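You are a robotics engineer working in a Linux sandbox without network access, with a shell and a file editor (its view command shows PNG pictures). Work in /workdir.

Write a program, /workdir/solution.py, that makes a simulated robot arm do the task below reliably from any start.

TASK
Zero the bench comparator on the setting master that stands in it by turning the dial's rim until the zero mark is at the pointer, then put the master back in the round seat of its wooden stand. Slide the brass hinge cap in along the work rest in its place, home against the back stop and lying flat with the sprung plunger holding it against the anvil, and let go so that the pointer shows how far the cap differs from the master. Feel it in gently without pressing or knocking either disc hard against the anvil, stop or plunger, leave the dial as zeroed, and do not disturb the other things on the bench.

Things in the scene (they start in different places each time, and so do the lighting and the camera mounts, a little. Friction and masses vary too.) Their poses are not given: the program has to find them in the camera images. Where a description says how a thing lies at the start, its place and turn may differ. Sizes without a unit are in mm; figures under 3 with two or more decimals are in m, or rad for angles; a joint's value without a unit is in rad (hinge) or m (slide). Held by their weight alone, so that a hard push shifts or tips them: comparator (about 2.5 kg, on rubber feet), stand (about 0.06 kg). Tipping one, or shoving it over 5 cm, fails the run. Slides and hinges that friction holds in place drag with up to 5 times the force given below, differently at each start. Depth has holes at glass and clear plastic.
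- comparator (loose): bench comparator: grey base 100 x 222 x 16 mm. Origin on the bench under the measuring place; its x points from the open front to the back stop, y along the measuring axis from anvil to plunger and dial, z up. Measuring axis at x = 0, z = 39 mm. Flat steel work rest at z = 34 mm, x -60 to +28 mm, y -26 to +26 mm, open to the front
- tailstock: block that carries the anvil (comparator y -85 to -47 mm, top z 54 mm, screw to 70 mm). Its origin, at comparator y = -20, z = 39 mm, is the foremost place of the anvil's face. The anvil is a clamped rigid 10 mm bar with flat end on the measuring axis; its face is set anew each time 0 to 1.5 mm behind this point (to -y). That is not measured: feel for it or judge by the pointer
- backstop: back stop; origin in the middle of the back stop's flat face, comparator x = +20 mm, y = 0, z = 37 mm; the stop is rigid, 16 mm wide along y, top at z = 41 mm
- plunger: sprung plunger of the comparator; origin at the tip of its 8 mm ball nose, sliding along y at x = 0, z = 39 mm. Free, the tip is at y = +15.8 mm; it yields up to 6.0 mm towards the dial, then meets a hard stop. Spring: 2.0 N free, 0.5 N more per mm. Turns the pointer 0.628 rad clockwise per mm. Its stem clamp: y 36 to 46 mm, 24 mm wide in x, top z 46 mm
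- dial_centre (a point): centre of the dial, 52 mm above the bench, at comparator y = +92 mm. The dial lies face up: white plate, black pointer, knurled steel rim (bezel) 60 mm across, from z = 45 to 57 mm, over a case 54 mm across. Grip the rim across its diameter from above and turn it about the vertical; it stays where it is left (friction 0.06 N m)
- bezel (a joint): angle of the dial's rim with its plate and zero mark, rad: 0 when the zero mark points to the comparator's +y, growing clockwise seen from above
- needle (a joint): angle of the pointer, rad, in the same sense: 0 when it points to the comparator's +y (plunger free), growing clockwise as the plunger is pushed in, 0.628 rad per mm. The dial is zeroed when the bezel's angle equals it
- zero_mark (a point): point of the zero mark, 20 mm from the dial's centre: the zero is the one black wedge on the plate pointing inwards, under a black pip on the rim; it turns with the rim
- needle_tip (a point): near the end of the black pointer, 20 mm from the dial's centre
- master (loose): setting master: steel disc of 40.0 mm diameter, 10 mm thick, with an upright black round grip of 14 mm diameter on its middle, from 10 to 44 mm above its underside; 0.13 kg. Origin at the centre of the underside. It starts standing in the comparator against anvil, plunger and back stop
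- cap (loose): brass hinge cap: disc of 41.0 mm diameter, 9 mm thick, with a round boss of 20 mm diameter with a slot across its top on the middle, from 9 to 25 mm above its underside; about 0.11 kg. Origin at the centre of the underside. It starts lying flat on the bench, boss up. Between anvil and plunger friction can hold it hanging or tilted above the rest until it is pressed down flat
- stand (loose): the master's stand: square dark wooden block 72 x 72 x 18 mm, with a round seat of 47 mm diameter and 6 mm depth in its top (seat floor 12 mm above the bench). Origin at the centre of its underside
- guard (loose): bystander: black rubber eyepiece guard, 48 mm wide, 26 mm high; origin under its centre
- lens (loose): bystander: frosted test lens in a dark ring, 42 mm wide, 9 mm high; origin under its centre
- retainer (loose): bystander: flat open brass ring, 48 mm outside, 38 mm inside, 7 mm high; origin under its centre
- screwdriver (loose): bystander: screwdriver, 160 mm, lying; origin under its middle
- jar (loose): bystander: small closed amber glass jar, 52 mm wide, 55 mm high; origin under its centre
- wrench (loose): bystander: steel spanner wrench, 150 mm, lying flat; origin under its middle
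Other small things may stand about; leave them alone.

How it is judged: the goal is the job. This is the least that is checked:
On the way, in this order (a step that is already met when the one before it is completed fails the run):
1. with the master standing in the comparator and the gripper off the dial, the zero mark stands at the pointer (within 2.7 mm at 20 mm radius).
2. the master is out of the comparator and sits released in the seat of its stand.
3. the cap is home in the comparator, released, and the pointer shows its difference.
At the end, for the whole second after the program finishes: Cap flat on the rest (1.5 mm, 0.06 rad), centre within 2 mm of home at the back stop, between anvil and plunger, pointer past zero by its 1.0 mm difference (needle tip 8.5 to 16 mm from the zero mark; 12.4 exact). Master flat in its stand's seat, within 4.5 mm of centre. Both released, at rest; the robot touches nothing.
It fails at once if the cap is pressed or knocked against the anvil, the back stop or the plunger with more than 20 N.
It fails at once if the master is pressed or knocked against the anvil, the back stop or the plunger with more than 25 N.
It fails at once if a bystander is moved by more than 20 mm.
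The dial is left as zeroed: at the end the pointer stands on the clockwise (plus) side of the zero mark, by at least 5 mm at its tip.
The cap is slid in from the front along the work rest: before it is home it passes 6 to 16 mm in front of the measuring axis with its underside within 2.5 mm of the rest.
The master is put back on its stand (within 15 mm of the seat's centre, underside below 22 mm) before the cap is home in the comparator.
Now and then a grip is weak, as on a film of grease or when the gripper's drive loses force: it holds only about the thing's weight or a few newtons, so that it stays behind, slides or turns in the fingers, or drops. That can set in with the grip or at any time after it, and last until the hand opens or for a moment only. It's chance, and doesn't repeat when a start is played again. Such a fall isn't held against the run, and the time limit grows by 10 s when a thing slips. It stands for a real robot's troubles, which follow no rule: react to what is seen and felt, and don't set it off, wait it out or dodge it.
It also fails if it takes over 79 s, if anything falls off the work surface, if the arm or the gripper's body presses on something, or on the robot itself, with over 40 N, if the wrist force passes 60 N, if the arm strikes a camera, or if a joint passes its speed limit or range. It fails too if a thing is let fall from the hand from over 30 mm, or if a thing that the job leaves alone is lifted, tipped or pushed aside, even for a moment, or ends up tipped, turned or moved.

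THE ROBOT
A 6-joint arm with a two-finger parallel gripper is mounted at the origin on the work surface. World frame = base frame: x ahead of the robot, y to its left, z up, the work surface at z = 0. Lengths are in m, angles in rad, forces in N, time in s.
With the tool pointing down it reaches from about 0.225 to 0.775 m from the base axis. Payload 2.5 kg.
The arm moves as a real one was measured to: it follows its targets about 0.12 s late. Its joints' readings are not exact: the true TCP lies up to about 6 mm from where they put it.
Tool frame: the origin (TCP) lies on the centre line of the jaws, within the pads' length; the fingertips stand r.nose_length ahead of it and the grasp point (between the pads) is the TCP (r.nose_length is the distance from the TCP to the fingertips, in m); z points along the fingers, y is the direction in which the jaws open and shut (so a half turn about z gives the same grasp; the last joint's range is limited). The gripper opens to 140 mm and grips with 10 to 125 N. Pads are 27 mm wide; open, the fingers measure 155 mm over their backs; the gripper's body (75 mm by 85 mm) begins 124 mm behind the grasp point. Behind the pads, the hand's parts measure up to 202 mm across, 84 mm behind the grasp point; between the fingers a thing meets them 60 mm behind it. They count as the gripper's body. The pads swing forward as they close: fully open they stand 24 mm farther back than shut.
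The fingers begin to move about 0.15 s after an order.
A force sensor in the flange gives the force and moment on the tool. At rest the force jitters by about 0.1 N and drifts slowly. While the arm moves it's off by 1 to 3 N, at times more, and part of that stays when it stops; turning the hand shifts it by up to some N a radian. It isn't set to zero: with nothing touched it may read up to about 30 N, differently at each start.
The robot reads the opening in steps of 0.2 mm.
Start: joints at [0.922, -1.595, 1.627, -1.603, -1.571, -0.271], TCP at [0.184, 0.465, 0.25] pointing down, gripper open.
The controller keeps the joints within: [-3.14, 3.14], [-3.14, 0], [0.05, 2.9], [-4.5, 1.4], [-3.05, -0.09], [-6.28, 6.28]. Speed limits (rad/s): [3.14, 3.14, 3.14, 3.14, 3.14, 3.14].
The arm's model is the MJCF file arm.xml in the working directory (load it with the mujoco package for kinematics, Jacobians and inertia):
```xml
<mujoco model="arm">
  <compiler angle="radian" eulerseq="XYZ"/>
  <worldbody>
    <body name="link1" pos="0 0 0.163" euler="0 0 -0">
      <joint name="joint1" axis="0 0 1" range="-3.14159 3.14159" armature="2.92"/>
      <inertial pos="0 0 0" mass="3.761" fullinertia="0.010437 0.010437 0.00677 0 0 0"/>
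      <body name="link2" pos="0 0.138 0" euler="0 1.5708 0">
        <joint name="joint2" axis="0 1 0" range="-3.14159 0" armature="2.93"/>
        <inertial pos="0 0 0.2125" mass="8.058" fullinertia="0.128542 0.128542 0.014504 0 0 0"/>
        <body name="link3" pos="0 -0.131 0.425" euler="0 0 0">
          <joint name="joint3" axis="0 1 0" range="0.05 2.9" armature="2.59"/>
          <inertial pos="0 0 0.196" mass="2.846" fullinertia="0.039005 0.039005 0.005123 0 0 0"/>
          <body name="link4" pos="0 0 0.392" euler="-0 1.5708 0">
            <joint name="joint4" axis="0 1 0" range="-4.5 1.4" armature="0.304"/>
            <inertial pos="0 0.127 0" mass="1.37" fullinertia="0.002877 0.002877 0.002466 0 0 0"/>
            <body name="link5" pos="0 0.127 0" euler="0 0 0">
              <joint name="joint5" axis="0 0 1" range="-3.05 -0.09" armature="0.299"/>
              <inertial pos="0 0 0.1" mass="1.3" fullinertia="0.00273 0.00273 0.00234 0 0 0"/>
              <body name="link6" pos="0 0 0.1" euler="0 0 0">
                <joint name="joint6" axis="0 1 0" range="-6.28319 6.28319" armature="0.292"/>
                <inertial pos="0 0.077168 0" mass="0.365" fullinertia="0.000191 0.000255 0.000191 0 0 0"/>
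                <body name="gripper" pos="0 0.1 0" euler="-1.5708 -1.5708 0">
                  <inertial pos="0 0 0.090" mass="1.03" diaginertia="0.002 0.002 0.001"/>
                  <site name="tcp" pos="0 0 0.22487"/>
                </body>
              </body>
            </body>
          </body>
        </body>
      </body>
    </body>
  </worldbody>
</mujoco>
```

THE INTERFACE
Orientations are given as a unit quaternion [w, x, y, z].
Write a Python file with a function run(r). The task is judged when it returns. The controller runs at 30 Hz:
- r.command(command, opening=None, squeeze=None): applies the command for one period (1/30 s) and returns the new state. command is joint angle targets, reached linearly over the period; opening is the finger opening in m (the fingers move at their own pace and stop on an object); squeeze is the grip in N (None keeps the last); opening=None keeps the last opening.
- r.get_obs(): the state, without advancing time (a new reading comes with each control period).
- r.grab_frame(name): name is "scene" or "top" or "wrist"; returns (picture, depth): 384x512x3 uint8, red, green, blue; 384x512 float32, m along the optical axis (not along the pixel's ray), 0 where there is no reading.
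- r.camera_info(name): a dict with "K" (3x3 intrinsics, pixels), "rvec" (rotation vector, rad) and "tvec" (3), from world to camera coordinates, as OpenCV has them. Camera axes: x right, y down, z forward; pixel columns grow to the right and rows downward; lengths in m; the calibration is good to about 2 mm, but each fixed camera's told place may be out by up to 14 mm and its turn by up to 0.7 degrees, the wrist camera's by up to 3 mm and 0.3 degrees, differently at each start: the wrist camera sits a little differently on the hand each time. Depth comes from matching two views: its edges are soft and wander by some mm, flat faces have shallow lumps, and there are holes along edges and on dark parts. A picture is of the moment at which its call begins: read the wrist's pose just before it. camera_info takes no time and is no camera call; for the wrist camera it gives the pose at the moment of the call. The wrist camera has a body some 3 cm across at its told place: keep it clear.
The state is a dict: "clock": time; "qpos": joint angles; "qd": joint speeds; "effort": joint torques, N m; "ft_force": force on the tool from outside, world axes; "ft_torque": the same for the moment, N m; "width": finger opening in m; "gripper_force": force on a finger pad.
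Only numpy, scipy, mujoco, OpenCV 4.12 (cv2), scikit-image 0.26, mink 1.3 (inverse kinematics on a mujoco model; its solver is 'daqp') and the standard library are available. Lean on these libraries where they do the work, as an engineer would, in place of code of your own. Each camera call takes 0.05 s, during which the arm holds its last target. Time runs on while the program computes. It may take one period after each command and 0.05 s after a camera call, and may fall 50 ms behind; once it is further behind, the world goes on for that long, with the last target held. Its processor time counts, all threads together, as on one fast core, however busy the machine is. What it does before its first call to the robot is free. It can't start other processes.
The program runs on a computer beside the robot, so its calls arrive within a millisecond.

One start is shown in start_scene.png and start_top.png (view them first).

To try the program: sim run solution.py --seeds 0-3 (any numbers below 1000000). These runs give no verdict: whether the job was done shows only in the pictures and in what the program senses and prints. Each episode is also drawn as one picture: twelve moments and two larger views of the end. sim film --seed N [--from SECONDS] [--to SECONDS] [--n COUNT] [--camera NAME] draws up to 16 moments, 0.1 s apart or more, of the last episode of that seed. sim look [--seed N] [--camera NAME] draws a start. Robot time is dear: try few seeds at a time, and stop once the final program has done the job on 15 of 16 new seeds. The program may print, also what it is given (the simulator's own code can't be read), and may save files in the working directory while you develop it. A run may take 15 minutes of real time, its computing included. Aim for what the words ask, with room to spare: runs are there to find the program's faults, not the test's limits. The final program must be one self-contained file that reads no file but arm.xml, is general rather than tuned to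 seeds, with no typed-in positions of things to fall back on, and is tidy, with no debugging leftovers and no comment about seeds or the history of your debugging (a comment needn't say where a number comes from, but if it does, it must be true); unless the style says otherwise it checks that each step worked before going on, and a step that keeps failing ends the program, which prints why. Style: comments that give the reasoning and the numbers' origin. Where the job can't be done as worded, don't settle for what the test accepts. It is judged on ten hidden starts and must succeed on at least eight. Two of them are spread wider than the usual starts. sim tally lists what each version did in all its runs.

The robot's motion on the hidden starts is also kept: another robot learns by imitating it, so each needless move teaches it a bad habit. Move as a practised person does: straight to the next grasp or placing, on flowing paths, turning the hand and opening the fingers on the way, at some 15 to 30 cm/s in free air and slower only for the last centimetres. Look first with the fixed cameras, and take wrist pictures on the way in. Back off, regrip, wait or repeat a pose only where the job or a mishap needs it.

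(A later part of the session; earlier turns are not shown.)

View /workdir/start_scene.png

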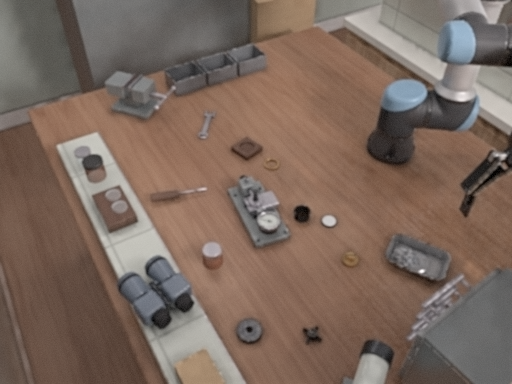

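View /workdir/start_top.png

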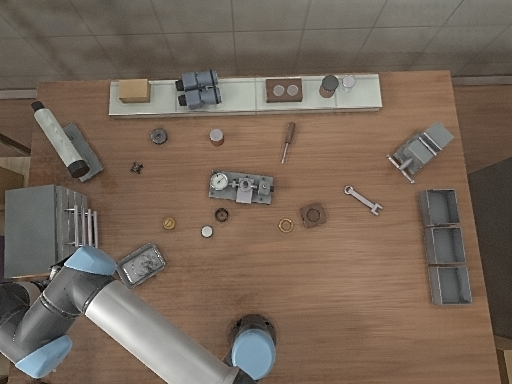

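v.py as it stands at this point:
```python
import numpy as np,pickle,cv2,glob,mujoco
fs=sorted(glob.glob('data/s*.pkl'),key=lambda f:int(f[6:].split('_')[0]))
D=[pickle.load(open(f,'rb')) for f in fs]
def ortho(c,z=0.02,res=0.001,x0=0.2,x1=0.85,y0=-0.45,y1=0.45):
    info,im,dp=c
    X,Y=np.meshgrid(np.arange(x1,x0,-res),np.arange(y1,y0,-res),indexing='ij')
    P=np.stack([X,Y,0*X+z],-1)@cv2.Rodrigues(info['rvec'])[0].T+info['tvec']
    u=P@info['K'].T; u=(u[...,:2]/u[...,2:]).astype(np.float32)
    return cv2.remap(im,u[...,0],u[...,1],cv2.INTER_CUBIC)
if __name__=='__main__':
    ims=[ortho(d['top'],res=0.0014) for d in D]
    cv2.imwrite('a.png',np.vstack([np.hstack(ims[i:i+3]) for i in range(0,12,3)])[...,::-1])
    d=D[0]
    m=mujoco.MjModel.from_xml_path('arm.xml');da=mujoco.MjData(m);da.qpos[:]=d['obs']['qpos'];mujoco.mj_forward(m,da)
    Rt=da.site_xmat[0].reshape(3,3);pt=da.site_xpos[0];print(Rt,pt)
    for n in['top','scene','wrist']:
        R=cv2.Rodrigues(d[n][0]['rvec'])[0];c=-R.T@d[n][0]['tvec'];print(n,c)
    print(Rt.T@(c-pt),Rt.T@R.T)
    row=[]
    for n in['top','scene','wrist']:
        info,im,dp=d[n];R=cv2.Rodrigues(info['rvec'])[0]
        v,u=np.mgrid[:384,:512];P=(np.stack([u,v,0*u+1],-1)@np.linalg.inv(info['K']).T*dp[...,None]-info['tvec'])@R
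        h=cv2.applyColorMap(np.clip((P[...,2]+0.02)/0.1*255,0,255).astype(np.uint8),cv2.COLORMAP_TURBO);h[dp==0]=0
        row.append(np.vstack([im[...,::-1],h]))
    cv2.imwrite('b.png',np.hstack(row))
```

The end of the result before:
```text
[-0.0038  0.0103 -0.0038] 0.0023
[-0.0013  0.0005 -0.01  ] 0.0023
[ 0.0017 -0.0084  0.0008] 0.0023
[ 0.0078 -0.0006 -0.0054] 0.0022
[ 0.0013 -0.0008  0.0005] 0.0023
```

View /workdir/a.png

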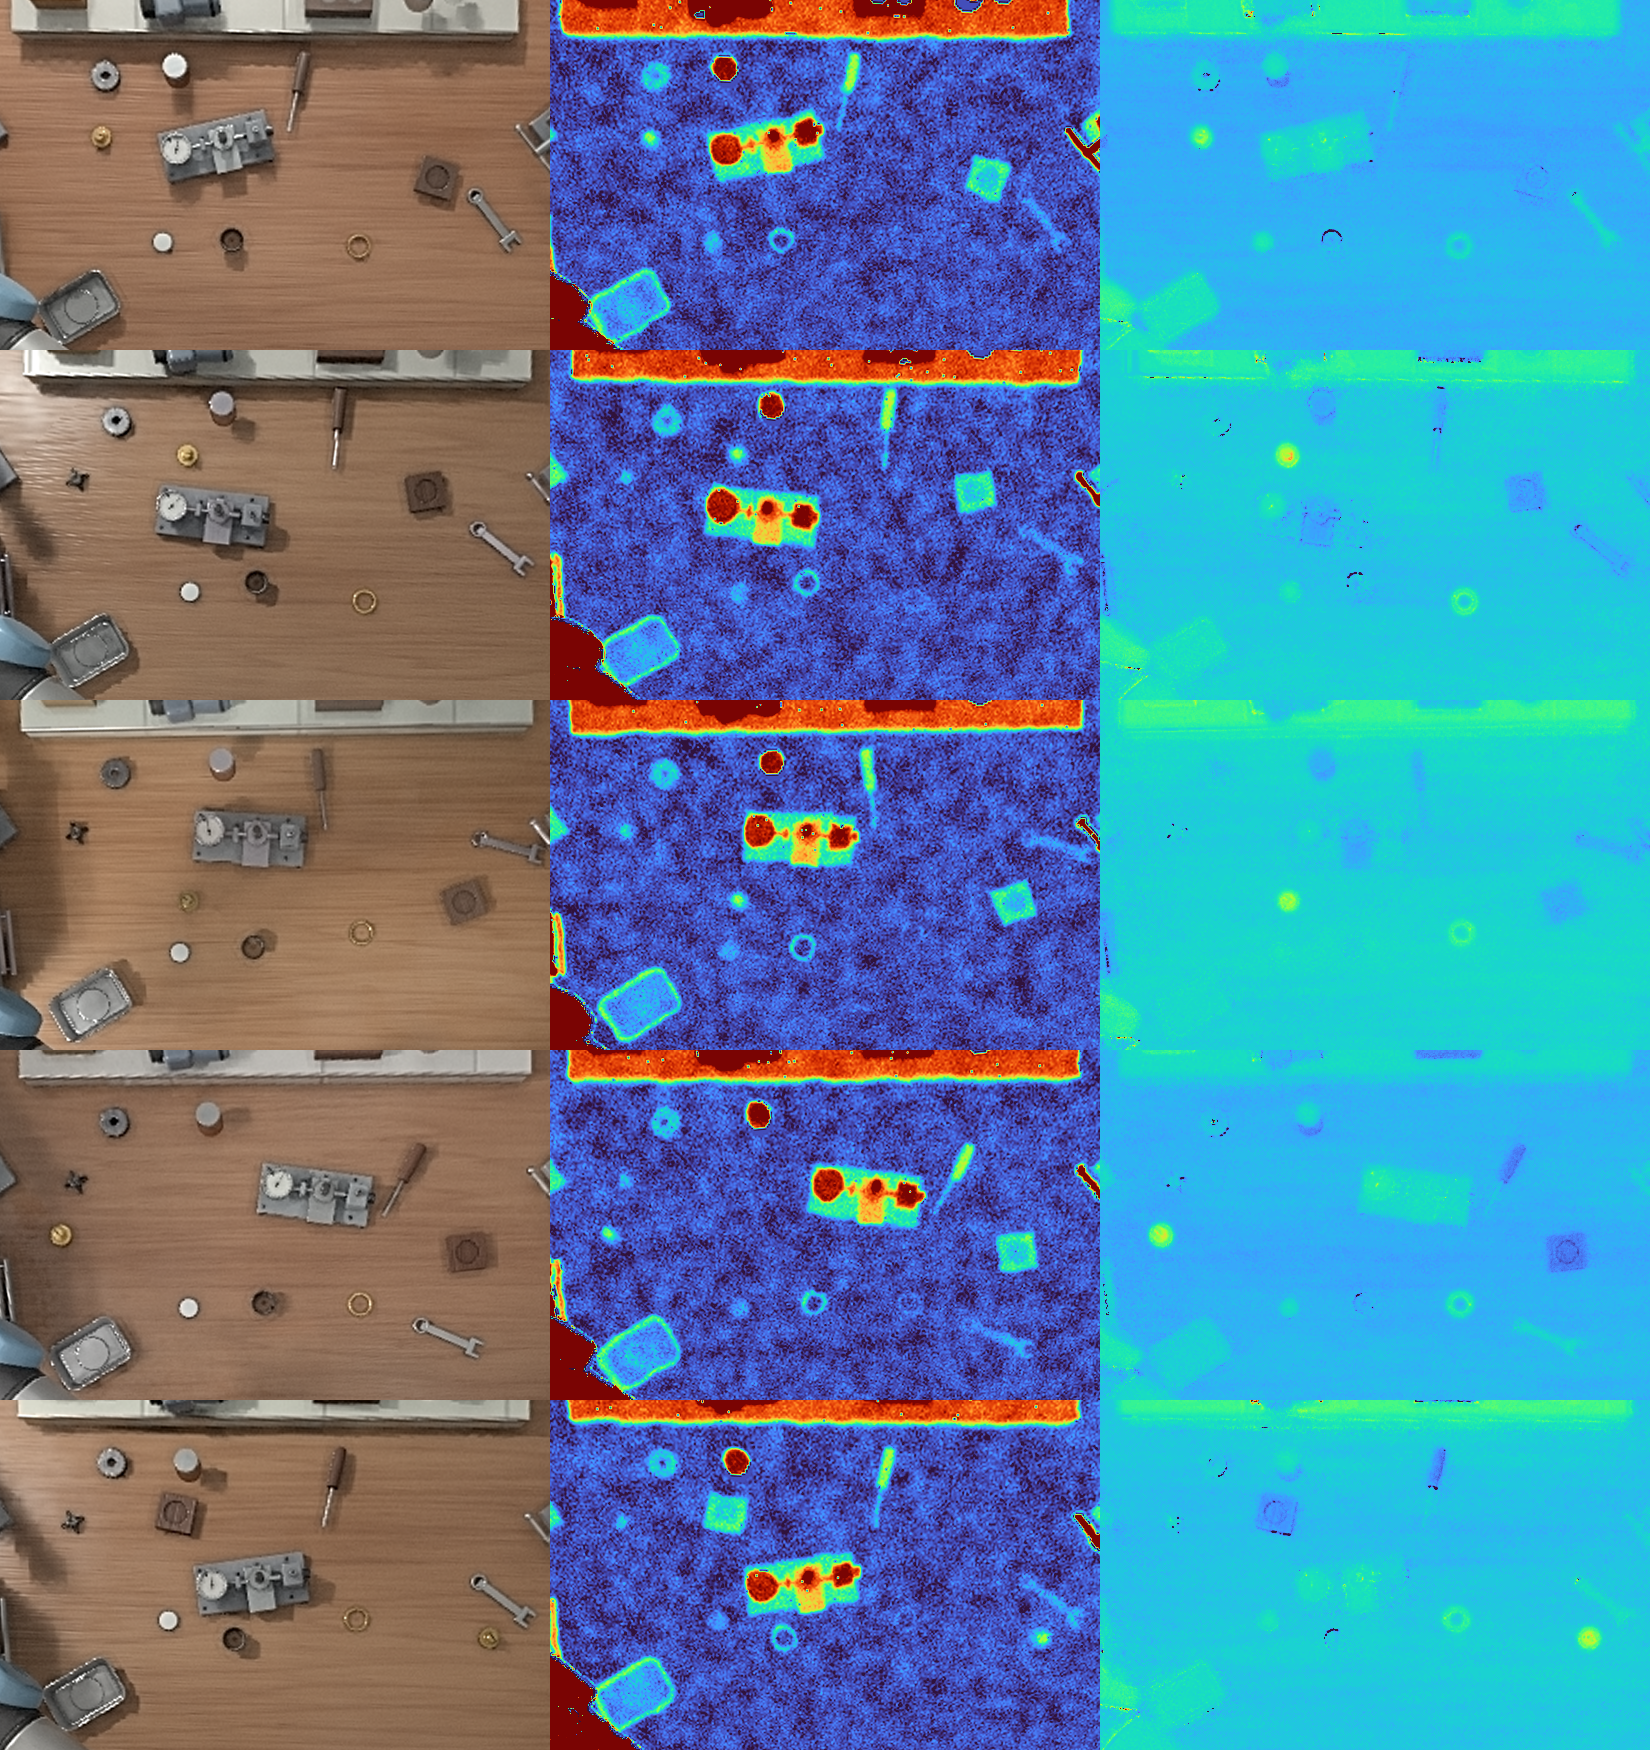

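```bash
cd /workdir; cat > base.py <<'E'
import cv2
import mink
import mujoco
import numpy as np
from scipy.optimize import least_squares
MM=1e-3
DT=1/30
def rot(a):
    return np.array([[np.cos(a), -np.sin(a)], [np.sin(a), np.cos(a)]])
def wrap(a):
    return (a + np.pi) % (2 * np.pi) - np.pi
class View:
    def __init__(self, K, R, eye, image, depth):
        self.K, self.R, self.eye, self.image, self.depth = K, R, eye, image, depth
    def project(self, p):
        u = (p - self.eye) @ (self.K @ self.R).T
        return u[..., :2] / u[..., 2:]
    def sample(self, picture, p):
        u = self.project(p).astype(np.float32)
        return cv2.remap(picture, u[..., 0], u[..., 1], cv2.INTER_LINEAR)
    def cloud(self):
        v, u = np.indices(self.depth.shape)
        rays = np.stack([u, v, np.ones_like(u)], -1) @ (np.linalg.inv(self.K).T @ self.R)
        return self.eye + rays * self.depth[..., None]
def told(info,im,dp):
    R=cv2.Rodrigues(info['rvec'])[0]
    return View(info['K'],R,-R.T@info['tvec'],im,dp)
def bench_plane(p):
    A = np.c_[p[:, :2], np.ones(len(p))]
    keep = abs(p[:, 2]) < 0.03
    for band in (12 * MM, 7 * MM, 5 * MM, 4 * MM):
        plane = np.linalg.lstsq(A[keep], p[keep, 2], rcond=None)[0]
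        keep = abs(A @ plane - p[:, 2]) < band
    return plane
def comparator_height(x, y):
    h = 16. * ((abs(x + 10) < 50) & (abs(y - 19) < 111))
    h[(abs(x + 16) < 44) & (abs(y) < 26)] = 34
    h[np.hypot(x, y) < 20] = 44
    h[np.hypot(x, y - 92) < 30] = 54
    h[(abs(x) < 18) & (abs(y + 66) < 19)] = 54
    return h
def stand_height(x, y):
    return 18. * (np.maximum(abs(x), abs(y)) < 36) - 6. * (np.hypot(x, y) < 23.5)
def cap_height(x, y):
    return 9. * (np.hypot(x, y) < 20.5) + 16. * (np.hypot(x, y) < 10)
class Plan:
    def __init__(self, view, cell=4*MM):
        self.cell=cell
        p = view.cloud()
        near = (view.depth > 0) & (np.hypot(p[..., 0], p[..., 1]) < 0.8) & (p[..., 0] > 0.1)
        a, b, c = bench_plane(p[near][::11])
        h = (p[..., 2] - a * p[..., 0] - b * p[..., 1] - c)
        h=np.where(view.depth>0,h,0).astype(np.float32)
        self.x, self.y = np.meshgrid(np.arange(0.0, 0.92, cell), np.arange(-0.72, 0.72, cell), indexing='ij')
        g = np.stack([self.x, self.y, a * self.x + b * self.y + c + 0.018], -1)
        self.h = np.clip(view.sample(cv2.blur(h,(2,2)), g)/MM, 0, 60)
        self.rgb = view.sample(view.image, g).astype(np.float32)
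    def misfit(self, shape, hx, hy, yaw):
        n = int(np.hypot(hx,hy) * MM / self.cell)
        x, y = np.mgrid[-n:n + 1, -n:n + 1] * self.cell / MM
        x, y = x * np.cos(yaw) + y * np.sin(yaw), y * np.cos(yaw) - x * np.sin(yaw)
        t = cv2.GaussianBlur(shape(x, y).astype(np.float32), (0, 0), 1)
        m=((abs(x)<hx)&(abs(y)<hy)).astype(np.float32)
        e = cv2.matchTemplate(self.h, t, cv2.TM_SQDIFF,mask=m)/np.sum(t*t*m)
        return np.pad(e,n,constant_values=9)
    def best(self,e):
        i=np.unravel_index(np.argmin(e),e.shape)
        return np.array([self.x[i[-2:]],self.y[i[-2:]]]),i[0],e[i]
def coarse(view):
    P=Plan(view)
    yaws=np.radians(np.arange(-60,61,4))
    c,i,e=P.best(np.array([P.misfit(comparator_height,70,140,a) for a in yaws]))
    ys=np.radians(np.arange(0,90,15))
    s,j,e2=P.best(np.array([P.misfit(stand_height,50,50,a) for a in ys]))
    R,G,B=np.moveaxis(P.rgb+1,-1,0)
    yel=(G-B-0.8*(R-G))/R
    yel=cv2.blur(yel,(5,5))-cv2.blur(yel,(21,21))
    k,_,e3=P.best(P.misfit(cap_height,24,24,0)-4*np.clip(yel,-1,.2))
    return c,yaws[i],s,ys[j],k,(e,e2,e3)
class Arm:
    def __init__(self, r):
        model = mujoco.MjModel.from_xml_path('arm.xml')
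        self.ik, self.fk = mink.Configuration(model), mink.Configuration(model)
        self.task = mink.FrameTask('tcp', 'site', 1.0, 1.0)
        self.r=r; self.obs=r.get_obs(); self.ik.update(self.obs['qpos'])
        self.pose=self.actual(); self.strokes=[]; self.log=[]
    def tool(self):
        self.fk.update(self.obs['qpos'])
        T=self.fk.get_transform_frame_to_world('tcp','site')
        return T.rotation().as_matrix(),T.translation()
    def actual(self):
        R,p=self.tool()
        return np.r_[p,np.arctan2(R[1,0],R[0,0])]
    def goal(self):
        return self.pose+sum((s[0]*(1-self.ease(s[1]/s[2])) for s in self.strokes),np.zeros(4))
    @staticmethod
    def ease(u):
        u=np.clip(u,0,1);return u**3*(10-15*u+6*u*u)
    def tick(self,opening=None,squeeze=None):
        for s in self.strokes:
            self.pose=self.pose+s[0]*(self.ease((s[1]+DT)/s[2])-self.ease(s[1]/s[2]));s[1]+=DT
        self.strokes=[s for s in self.strokes if s[1]<s[2]]
        c,s=np.cos(self.pose[3]),np.sin(self.pose[3])
        R=mink.SO3.from_matrix(np.array([[c,s,0],[s,-c,0],[0,0,-1.]]))
        self.task.set_target(mink.SE3.from_rotation_and_translation(R,self.pose[:3]))
        for _ in range(3):
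            self.ik.integrate_inplace(mink.solve_ik(self.ik,[self.task],1.0,'daqp',1e-9,limits=[]),1.0)
        self.obs=self.r.command(self.ik.q.copy(),opening,squeeze)
        o=self.obs
        self.log.append(np.r_[o['clock'],self.pose,self.actual(),o['ft_force'],o['ft_torque'],o['width'],o['gripper_force']])
    def go(self,p,T):
        self.strokes.append([np.array(p)-self.goal(),0,T])
    def wait(self,t,**k):
        for _ in range(round(t/DT)):self.tick(**k)
E
cat > t.py <<'E'
from v import D
from base import *
import time
for d in D:
    t=time.time();print(*[np.round(x,3) for x in coarse(told(*d['top']))],round(time.time()-t,2))
E
python t.py
cat base.py > ex.py; cat >> ex.py <<'E'
import pickle,os
def run(r):
    a=Arm(r);F=[]
    def snap(n):
        o=r.get_obs();F.append((n,o,r.camera_info('wrist'))+tuple(r.grab_frame('wrist')))
    info=r.camera_info('top');c,yaw,s,sy,k,e=coarse(told(info,*r.grab_frame('top')))
    snap('start')
    d=c+rot(yaw)@[0,.092]
    a.go([*d,.14,yaw+.6],2.2);a.wait(1.6,opening=.08);snap('fly');a.wait(.9);snap('dial_hi')
    a.go([*d,.095,yaw],.8);a.wait(1.0);snap('dial_lo')
    a.go([*c,.11,yaw],.8);a.wait(1.0,opening=.04);snap('master')
    a.go([*s,.11,yaw],2);a.wait(2.2,opening=.014);snap('stand')
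    a.go([*k,.11,yaw],2.5);a.wait(2.7,opening=.04);snap('cap')
    a.go([*k,.06,yaw],.7);a.wait(.9);snap('cap_lo')
    pickle.dump((F,np.array(a.log),(c,yaw,s,sy,k)),open('data/e%d.pkl'%len([f for f in os.listdir('data') if f[0]=='e']),'wb'))
E
```

```text
[0.568 0.104] 0.209 [ 0.496 -0.328] 1.309 [0.572 0.348] [ 0.104  0.057 -0.427] 1.85
[ 0.64  -0.152] -0.279 [0.404 0.296] 1.309 [ 0.4   -0.352] [ 0.082  0.062 -0.479] 1.67
[ 0.428 -0.004] 0.07 [0.644 0.196] 0.262 [ 0.484 -0.268] [ 0.083  0.057 -0.392] 1.62
[0.528 0.036] -0.209 [0.588 0.324] 1.309 [ 0.44  -0.312] [ 0.085  0.048 -0.434] 1.59
[0.528 0.112] -0.14 [ 0.568 -0.304] 0.262 [0.644 0.176] [ 0.098  0.038 -0.619] 1.58
[0.628 0.044] -0.209 [ 0.596 -0.256] 1.309 [0.508 0.244] [ 0.083  0.079 -0.338] 1.58
[0.58  0.036] -0.07 [ 0.444 -0.376] 0.262 [0.448 0.172] [ 0.071  0.043 -0.37 ] 1.57
[ 0.568 -0.1  ] -0.14 [ 0.444 -0.384] 0.262 [0.48  0.428] [ 0.084  0.056 -0.517] 1.66
[0.512 0.012] 0.14 [0.404 0.272] 0.262 [ 0.396 -0.368] [ 0.079  0.07  -0.507] 1.62
[0.488 0.032] 0.14 [0.62  0.196] 1.309 [ 0.372 -0.432] [ 0.087  0.085 -0.427] 1.34
[0.488 0.024] -0.279 [ 0.448 -0.308] 0.262 [0.408 0.372] [ 0.071  0.051 -0.507] 1.36
[0.496 0.02 ] -0.14 [ 0.564 -0.188] 1.309 [0.54  0.304] [ 0.095  0.038 -0.468] 1.85
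```

```bash
cd /workdir; sim run ex.py --seeds 0; sim run ex.py --seeds 6; cat > v4.py <<'E'
import pickle,cv2,numpy as np
rows=[]
for i in(0,1):
    F,L,_=pickle.load(open('data/e%d.pkl'%i,'rb'))
    ims=[f[3][...,::-1] for f in F]
    rows+=[np.hstack(ims[:4]),np.hstack(ims[4:])]
cv2.imwrite('a.png',np.vstack(rows))
E
python v4.py; python -c "import matplotlib"
```

View /workdir/a.png

```text
seed 0: ran (12.37 s, 0.33 s of it while the program computed)
  peaks (forces smoothed over 0.04 s; joint_speed as a share of its limit): {'wrist_N': 3.72, 'joint_speed': 0.42}
seed 0 drawn, picture: /workdir/pics/film_13_0.png
1 run
seed 6: ran (12.42 s, 0.37 s of it while the program computed)
  peaks (forces smoothed over 0.04 s; joint_speed as a share of its limit): {'wrist_N': 2.75, 'joint_speed': 0.42}
seed 6 drawn, picture: /workdir/pics/film_14_6.png
1 run
Traceback (most recent call last):
  File "<string>", line 1, in <module>
    import matplotlib
ModuleNotFoundError: No module named 'matplotlib'
```

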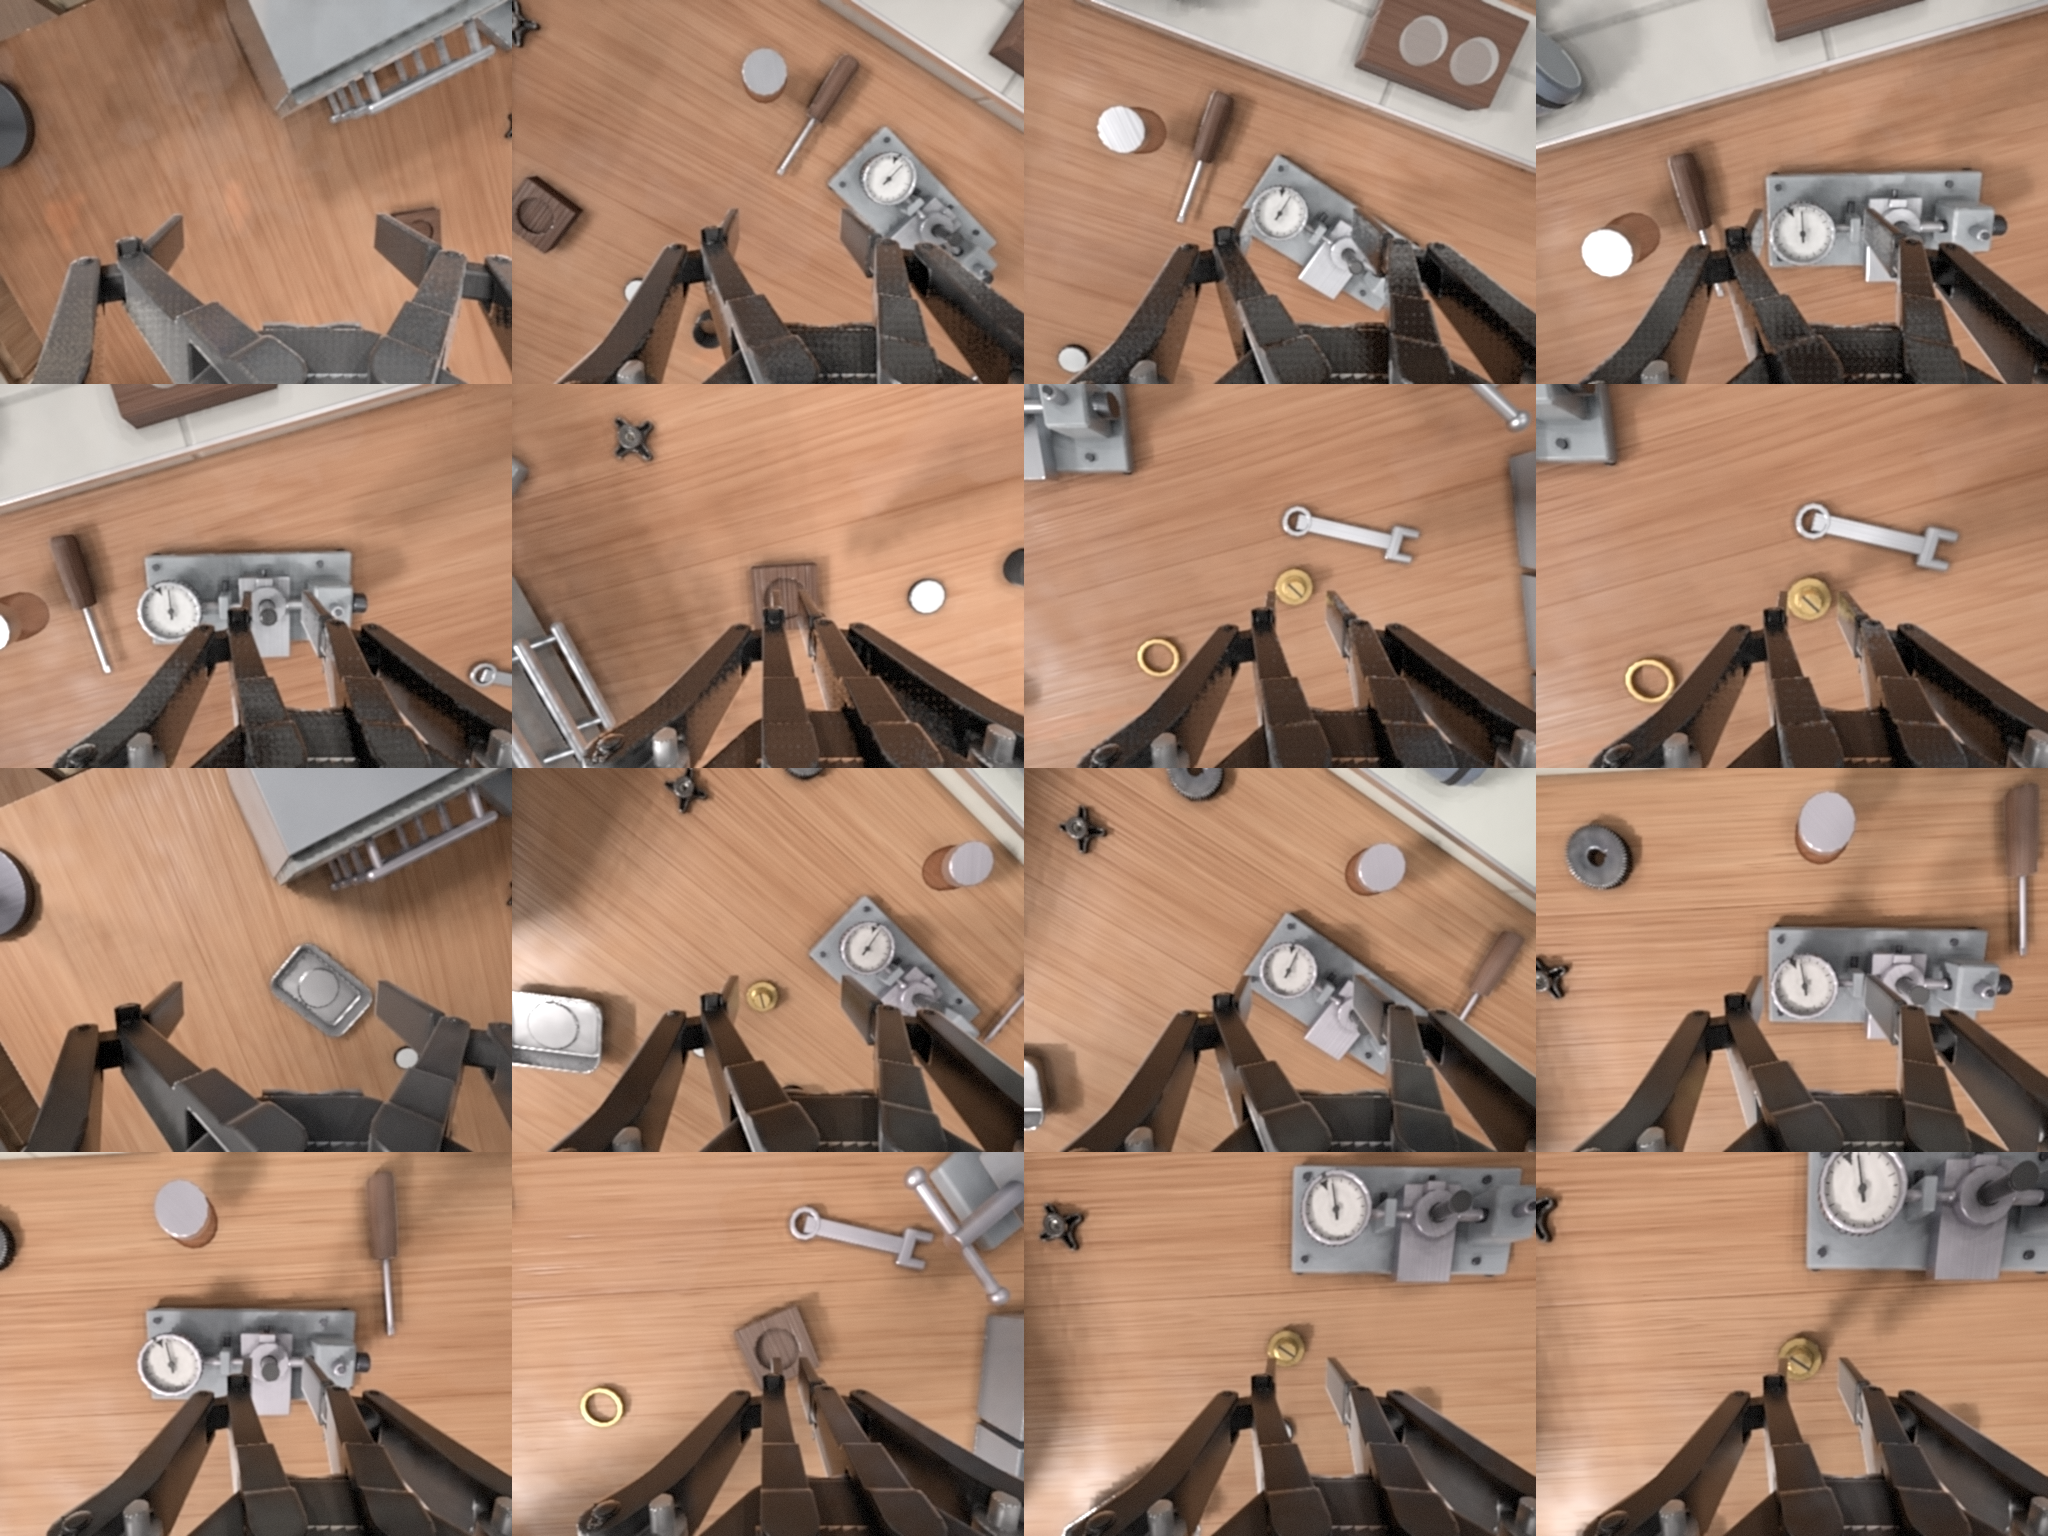

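```bash
cd /workdir; cat > v4.py <<'E'
import pickle
from base import *
rows=[]
def rect(v,c,yaw,z,hx,hy,res):
    x,y=np.meshgrid(np.arange(hx,-hx,-res),np.arange(hy,-hy,-res),indexing='ij')
    xy=np.stack([x,y],-1)*MM@rot(yaw).T+c
    u=v.project(np.dstack([xy,0*x+z])).astype(np.float32)
    return cv2.remap(v.image,u[...,0],u[...,1],cv2.INTER_CUBIC)[...,::-1]
if __name__=='__main__':
  for i in(0,1):
    F,L,(c,yaw,s,sy,k)=pickle.load(open('data/e%d.pkl'%i,'rb'))
    V=[told(*f[2:]) for f in F]
    rows.append(np.hstack([rect(V[4],c+rot(yaw)@[0,.02],yaw,.044,62.5,125,.25),rect(V[1],c+rot(yaw)@[0,.02],yaw,.044,62.5,125,.25)]))
    rows.append(np.hstack([rect(V[3],c+rot(yaw)@[0,.092],yaw,.052,40,40,.16),rect(V[2],c+rot(yaw)@[0,.092],yaw,.052,40,40,.16),rect(V[5],s,yaw,.018,62.5,62.5,.25),rect(V[7],k,yaw,.009,40,40,.16)]))
    for v in V:
        p=v.cloud();m=(v.depth>.2);print(bench_plane(p[m][::5]).round(4), (bench_plane(p[m][::5])@[*v.eye[:2],1]).round(4))
    print(L[::6,[0,1,2,3,5,6,7,9,10,11,15]].round(3)[:30])
  cv2.imwrite('a.png',np.vstack(rows))
E
python v4.py
```

View /workdir/a.png

```text
[-0.0149 -0.0022  0.0055] 0.0015
[-0.0101  0.0112  0.0066] 0.0013
[-0.0081  0.0124  0.0074] 0.0012
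[-0.0059  0.0133  0.0059] 0.0006
[-0.0047  0.0141  0.0063] 0.0008
[-0.011   0.0079  0.0033] 0.0005
[0.0007 0.0148 0.0062] 0.0013
[0.0008 0.0151 0.0061] 0.0011
[[ 4.580e-01  1.840e-01  4.650e-01  2.500e-01  1.840e-01  4.650e-01
   2.500e-01  2.691e+00  4.165e+00 -7.144e+00  1.400e-01]
 [ 6.580e-01  1.890e-01  4.590e-01  2.490e-01  1.860e-01  4.630e-01
   2.500e-01  2.183e+00  5.067e+00 -7.258e+00  1.220e-01]
 [ 8.580e-01  2.110e-01  4.350e-01  2.440e-01  1.970e-01  4.510e-01
   2.470e-01  2.280e+00  3.981e+00 -7.393e+00  8.000e-02]
 [ 1.058e+00  2.550e-01  3.870e-01  2.340e-01  2.290e-01  4.170e-01
   2.400e-01  1.663e+00  5.984e+00 -7.111e+00  8.000e-02]
 [ 1.258e+00  3.200e-01  3.160e-01  2.190e-01  2.830e-01  3.590e-01
   2.280e-01  2.356e+00  5.351e+00 -7.087e+00  8.000e-02]
 [ 1.458e+00  3.980e-01  2.310e-01  2.010e-01  3.540e-01  2.810e-01
   2.120e-01  3.833e+00  4.019e+00 -8.068e+00  8.000e-02]
 [ 1.658e+00  4.790e-01  1.410e-01  1.830e-01  4.340e-01  1.940e-01
   1.940e-01  4.364e+00  4.185e+00 -7.127e+00  8.000e-02]
 [ 1.858e+00  5.530e-01  5.900e-02  1.660e-01  5.120e-01  1.070e-01
   1.760e-01  6.209e+00  2.153e+00 -7.815e+00  8.000e-02]
 [ 2.108e+00  6.120e-01 -5.000e-03  1.520e-01  5.920e-01  1.800e-02
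   1.570e-01  7.850e+00  1.030e-01 -8.792e+00  8.000e-02]
 [ 2.308e+00  6.480e-01 -4.500e-02  1.440e-01  6.300e-01 -2.400e-02
   1.480e-01  6.841e+00  2.301e+00 -6.658e+00  8.000e-02]
 [ 2.508e+00  6.630e-01 -6.200e-02  1.400e-01  6.560e-01 -5.300e-02
   1.420e-01  6.009e+00  7.230e-01 -8.145e+00  8.000e-02]
 [ 2.708e+00  6.650e-01 -6.400e-02  1.400e-01  6.640e-01 -6.300e-02
   1.400e-01  5.916e+00  1.781e+00 -8.237e+00  8.000e-02]
 [ 2.908e+00  6.650e-01 -6.400e-02  1.400e-01  6.650e-01 -6.400e-02
   1.400e-01  5.784e+00  1.700e+00 -7.717e+00  8.000e-02]
 [ 3.158e+00  6.650e-01 -6.400e-02  1.380e-01  6.650e-01 -6.400e-02
   1.400e-01  5.816e+00  1.718e+00 -7.934e+00  8.000e-02]
 [ 3.358e+00  6.650e-01 -6.400e-02  1.240e-01  6.650e-01 -6.400e-02
   1.330e-01  5.433e+00  4.800e-01 -7.111e+00  8.000e-02]
 [ 3.558e+00  6.650e-01 -6.400e-02  1.040e-01  6.650e-01 -6.400e-02
   1.160e-01  7.080e+00 -9.770e-01 -7.872e+00  8.000e-02]
 [ 3.758e+00  6.650e-01 -6.400e-02  9.500e-02  6.650e-01 -6.400e-02
   9.900e-02  6.863e+00 -7.550e-01 -7.399e+00  8.000e-02]
 [ 3.958e+00  6.650e-01 -6.400e-02  9.500e-02  6.650e-01 -6.400e-02
   9.500e-02  6.147e+00 -8.030e-01 -7.221e+00  8.000e-02]
 [ 4.208e+00  6.640e-01 -6.700e-02  9.600e-02  6.650e-01 -6.400e-02
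   9.500e-02  6.604e+00 -1.000e-02 -7.390e+00  8.000e-02]
 [ 4.408e+00  6.570e-01 -9.400e-02  1.000e-01  6.620e-01 -7.600e-02
   9.700e-02  6.248e+00  9.300e-01 -8.143e+00  4.100e-02]
 [ 4.608e+00  6.450e-01 -1.330e-01  1.070e-01  6.520e-01 -1.120e-01
   1.030e-01  6.004e+00 -3.230e-01 -7.589e+00  4.000e-02]
 [ 4.808e+00  6.400e-01 -1.520e-01  1.100e-01  6.430e-01 -1.430e-01
   1.090e-01  6.094e+00 -2.159e+00 -7.397e+00  4.000e-02]
 [ 5.008e+00  6.400e-01 -1.520e-01  1.100e-01  6.400e-01 -1.520e-01
   1.100e-01  6.261e+00 -1.018e+00 -8.145e+00  4.000e-02]
 [ 5.258e+00  6.390e-01 -1.510e-01  1.100e-01  6.400e-01 -1.520e-01
   1.100e-01  6.454e+00 -1.322e+00 -7.573e+00  4.000e-02]
 [ 5.458e+00  6.320e-01 -1.360e-01  1.100e-01  6.370e-01 -1.460e-01
   1.100e-01  6.616e+00 -2.162e+00 -7.477e+00  1.400e-02]
 [ 5.658e+00  6.110e-01 -9.700e-02  1.100e-01  6.240e-01 -1.210e-01
   1.100e-01  7.824e+00 -2.238e+00 -7.251e+00  1.400e-02]
 [ 5.858e+00  5.780e-01 -3.500e-02  1.100e-01  5.980e-01 -7.200e-02
   1.100e-01  7.571e+00 -2.613e+00 -7.284e+00  1.400e-02]
 [ 6.058e+00  5.370e-01  4.400e-02  1.100e-01  5.620e-01 -1.000e-03
   1.100e-01  7.791e+00 -1.261e+00 -7.766e+00  1.400e-02]
 [ 6.258e+00  4.930e-01  1.270e-01  1.100e-01  5.190e-01  8.000e-02
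   1.100e-01  5.718e+00 -2.084e+00 -7.597e+00  1.400e-02]
 [ 6.458e+00  4.540e-01  2.020e-01  1.100e-01  4.760e-01  1.610e-01
   1.100e-01  6.072e+00 -9.070e-01 -7.848e+00  1.400e-02]]
[-0.0126 -0.0038  0.0063] 0.0018
[-0.0119  0.0058  0.0069] 0.0018
[-0.0104  0.0074  0.0071] 0.0018
[-0.0101  0.0086  0.0068] 0.0013
[-0.0088  0.0099  0.0066] 0.0014
[-0.0013  0.0119  0.007 ] 0.002
[-0.0108  0.0078  0.0055] 0.0014
[-0.0109  0.0079  0.0055] 0.0013
[[ 0.5    0.184  0.465  0.25   0.184  0.465  0.25  -1.888  5.965  0.695
   0.14 ]
 [ 0.7    0.189  0.461  0.249  0.185  0.464  0.25  -2.601  6.437  0.957
   0.122]
 [ 0.9    0.207  0.446  0.244  0.195  0.456  0.247 -3.013  6.443  0.367
   0.08 ]
 [ 1.1    0.244  0.415  0.234  0.221  0.434  0.24  -3.343  6.846  1.147
   0.08 ]
 [ 1.3    0.298  0.37   0.219  0.266  0.397  0.228 -1.073  6.873  0.964
   0.08 ]
 [ 1.5    0.363  0.315  0.201  0.325  0.348  0.212 -3.946  5.183  1.017
   0.08 ]
 [ 1.7    0.431  0.258  0.183  0.392  0.292  0.193 -2.416  5.644  0.447
   0.08 ]
 [ 1.9    0.493  0.206  0.166  0.458  0.236  0.175 -1.583  5.717  0.251
   0.08 ]
 [ 2.15   0.542  0.165  0.152  0.525  0.18   0.157  1.248  3.832 -0.592
   0.08 ]
 [ 2.35   0.572  0.14   0.144  0.556  0.153  0.148 -1.032  4.927  0.593
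   0.08 ]
 [ 2.55   0.585  0.129  0.14   0.579  0.134  0.142 -0.551  4.551  1.302
   0.08 ]
 [ 2.75   0.586  0.128  0.14   0.586  0.128  0.14  -0.966  4.314  0.9
   0.08 ]
 [ 2.95   0.586  0.128  0.14   0.586  0.128  0.14  -0.952  4.607  0.641
   0.08 ]
 [ 3.2    0.586  0.128  0.138  0.586  0.128  0.14  -0.398  4.871  1.081
   0.08 ]
 [ 3.4    0.586  0.128  0.124  0.587  0.128  0.133 -1.313  5.01   1.485
   0.08 ]
 [ 3.6    0.586  0.128  0.104  0.587  0.128  0.116 -0.495  3.301  1.177
   0.08 ]
 [ 3.8    0.586  0.128  0.095  0.586  0.128  0.099 -0.559  3.355  0.216
   0.08 ]
 [ 4.     0.586  0.128  0.095  0.586  0.128  0.095 -0.642  3.572  0.372
   0.08 ]
 [ 4.25   0.586  0.125  0.096  0.586  0.127  0.095 -0.112  3.76   0.563
   0.08 ]
 [ 4.45   0.584  0.096  0.1    0.585  0.114  0.097 -0.078  4.677 -0.248
   0.041]
 [ 4.65   0.581  0.055  0.107  0.583  0.078  0.103 -0.794  2.784  1.416
   0.04 ]
 [ 4.85   0.58   0.036  0.11   0.581  0.045  0.109 -0.397  2.529  0.988
   0.04 ]
 [ 5.05   0.58   0.036  0.11   0.58   0.036  0.11  -1.105  2.97   0.762
   0.04 ]
 [ 5.3    0.58   0.035  0.11   0.58   0.036  0.11  -1.056  3.201  0.565
   0.04 ]
 [ 5.5    0.575  0.021  0.11   0.578  0.031  0.11  -0.339  3.605  1.716
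   0.014]
 [ 5.7    0.563 -0.014  0.11   0.571  0.008  0.11  -0.713  4.741  0.906
   0.014]
 [ 5.9    0.544 -0.072  0.11   0.556 -0.038  0.11  -0.325  4.489  0.098
   0.014]
 [ 6.1    0.52  -0.144  0.11   0.535 -0.102  0.11  -1.864  2.983  1.775
   0.014]
 [ 6.3    0.495 -0.221  0.11   0.51  -0.177  0.11  -0.39   3.384  0.646
   0.014]
 [ 6.5    0.473 -0.29   0.11   0.486 -0.251  0.11  -0.907  2.981  0.409
   0.014]]
```

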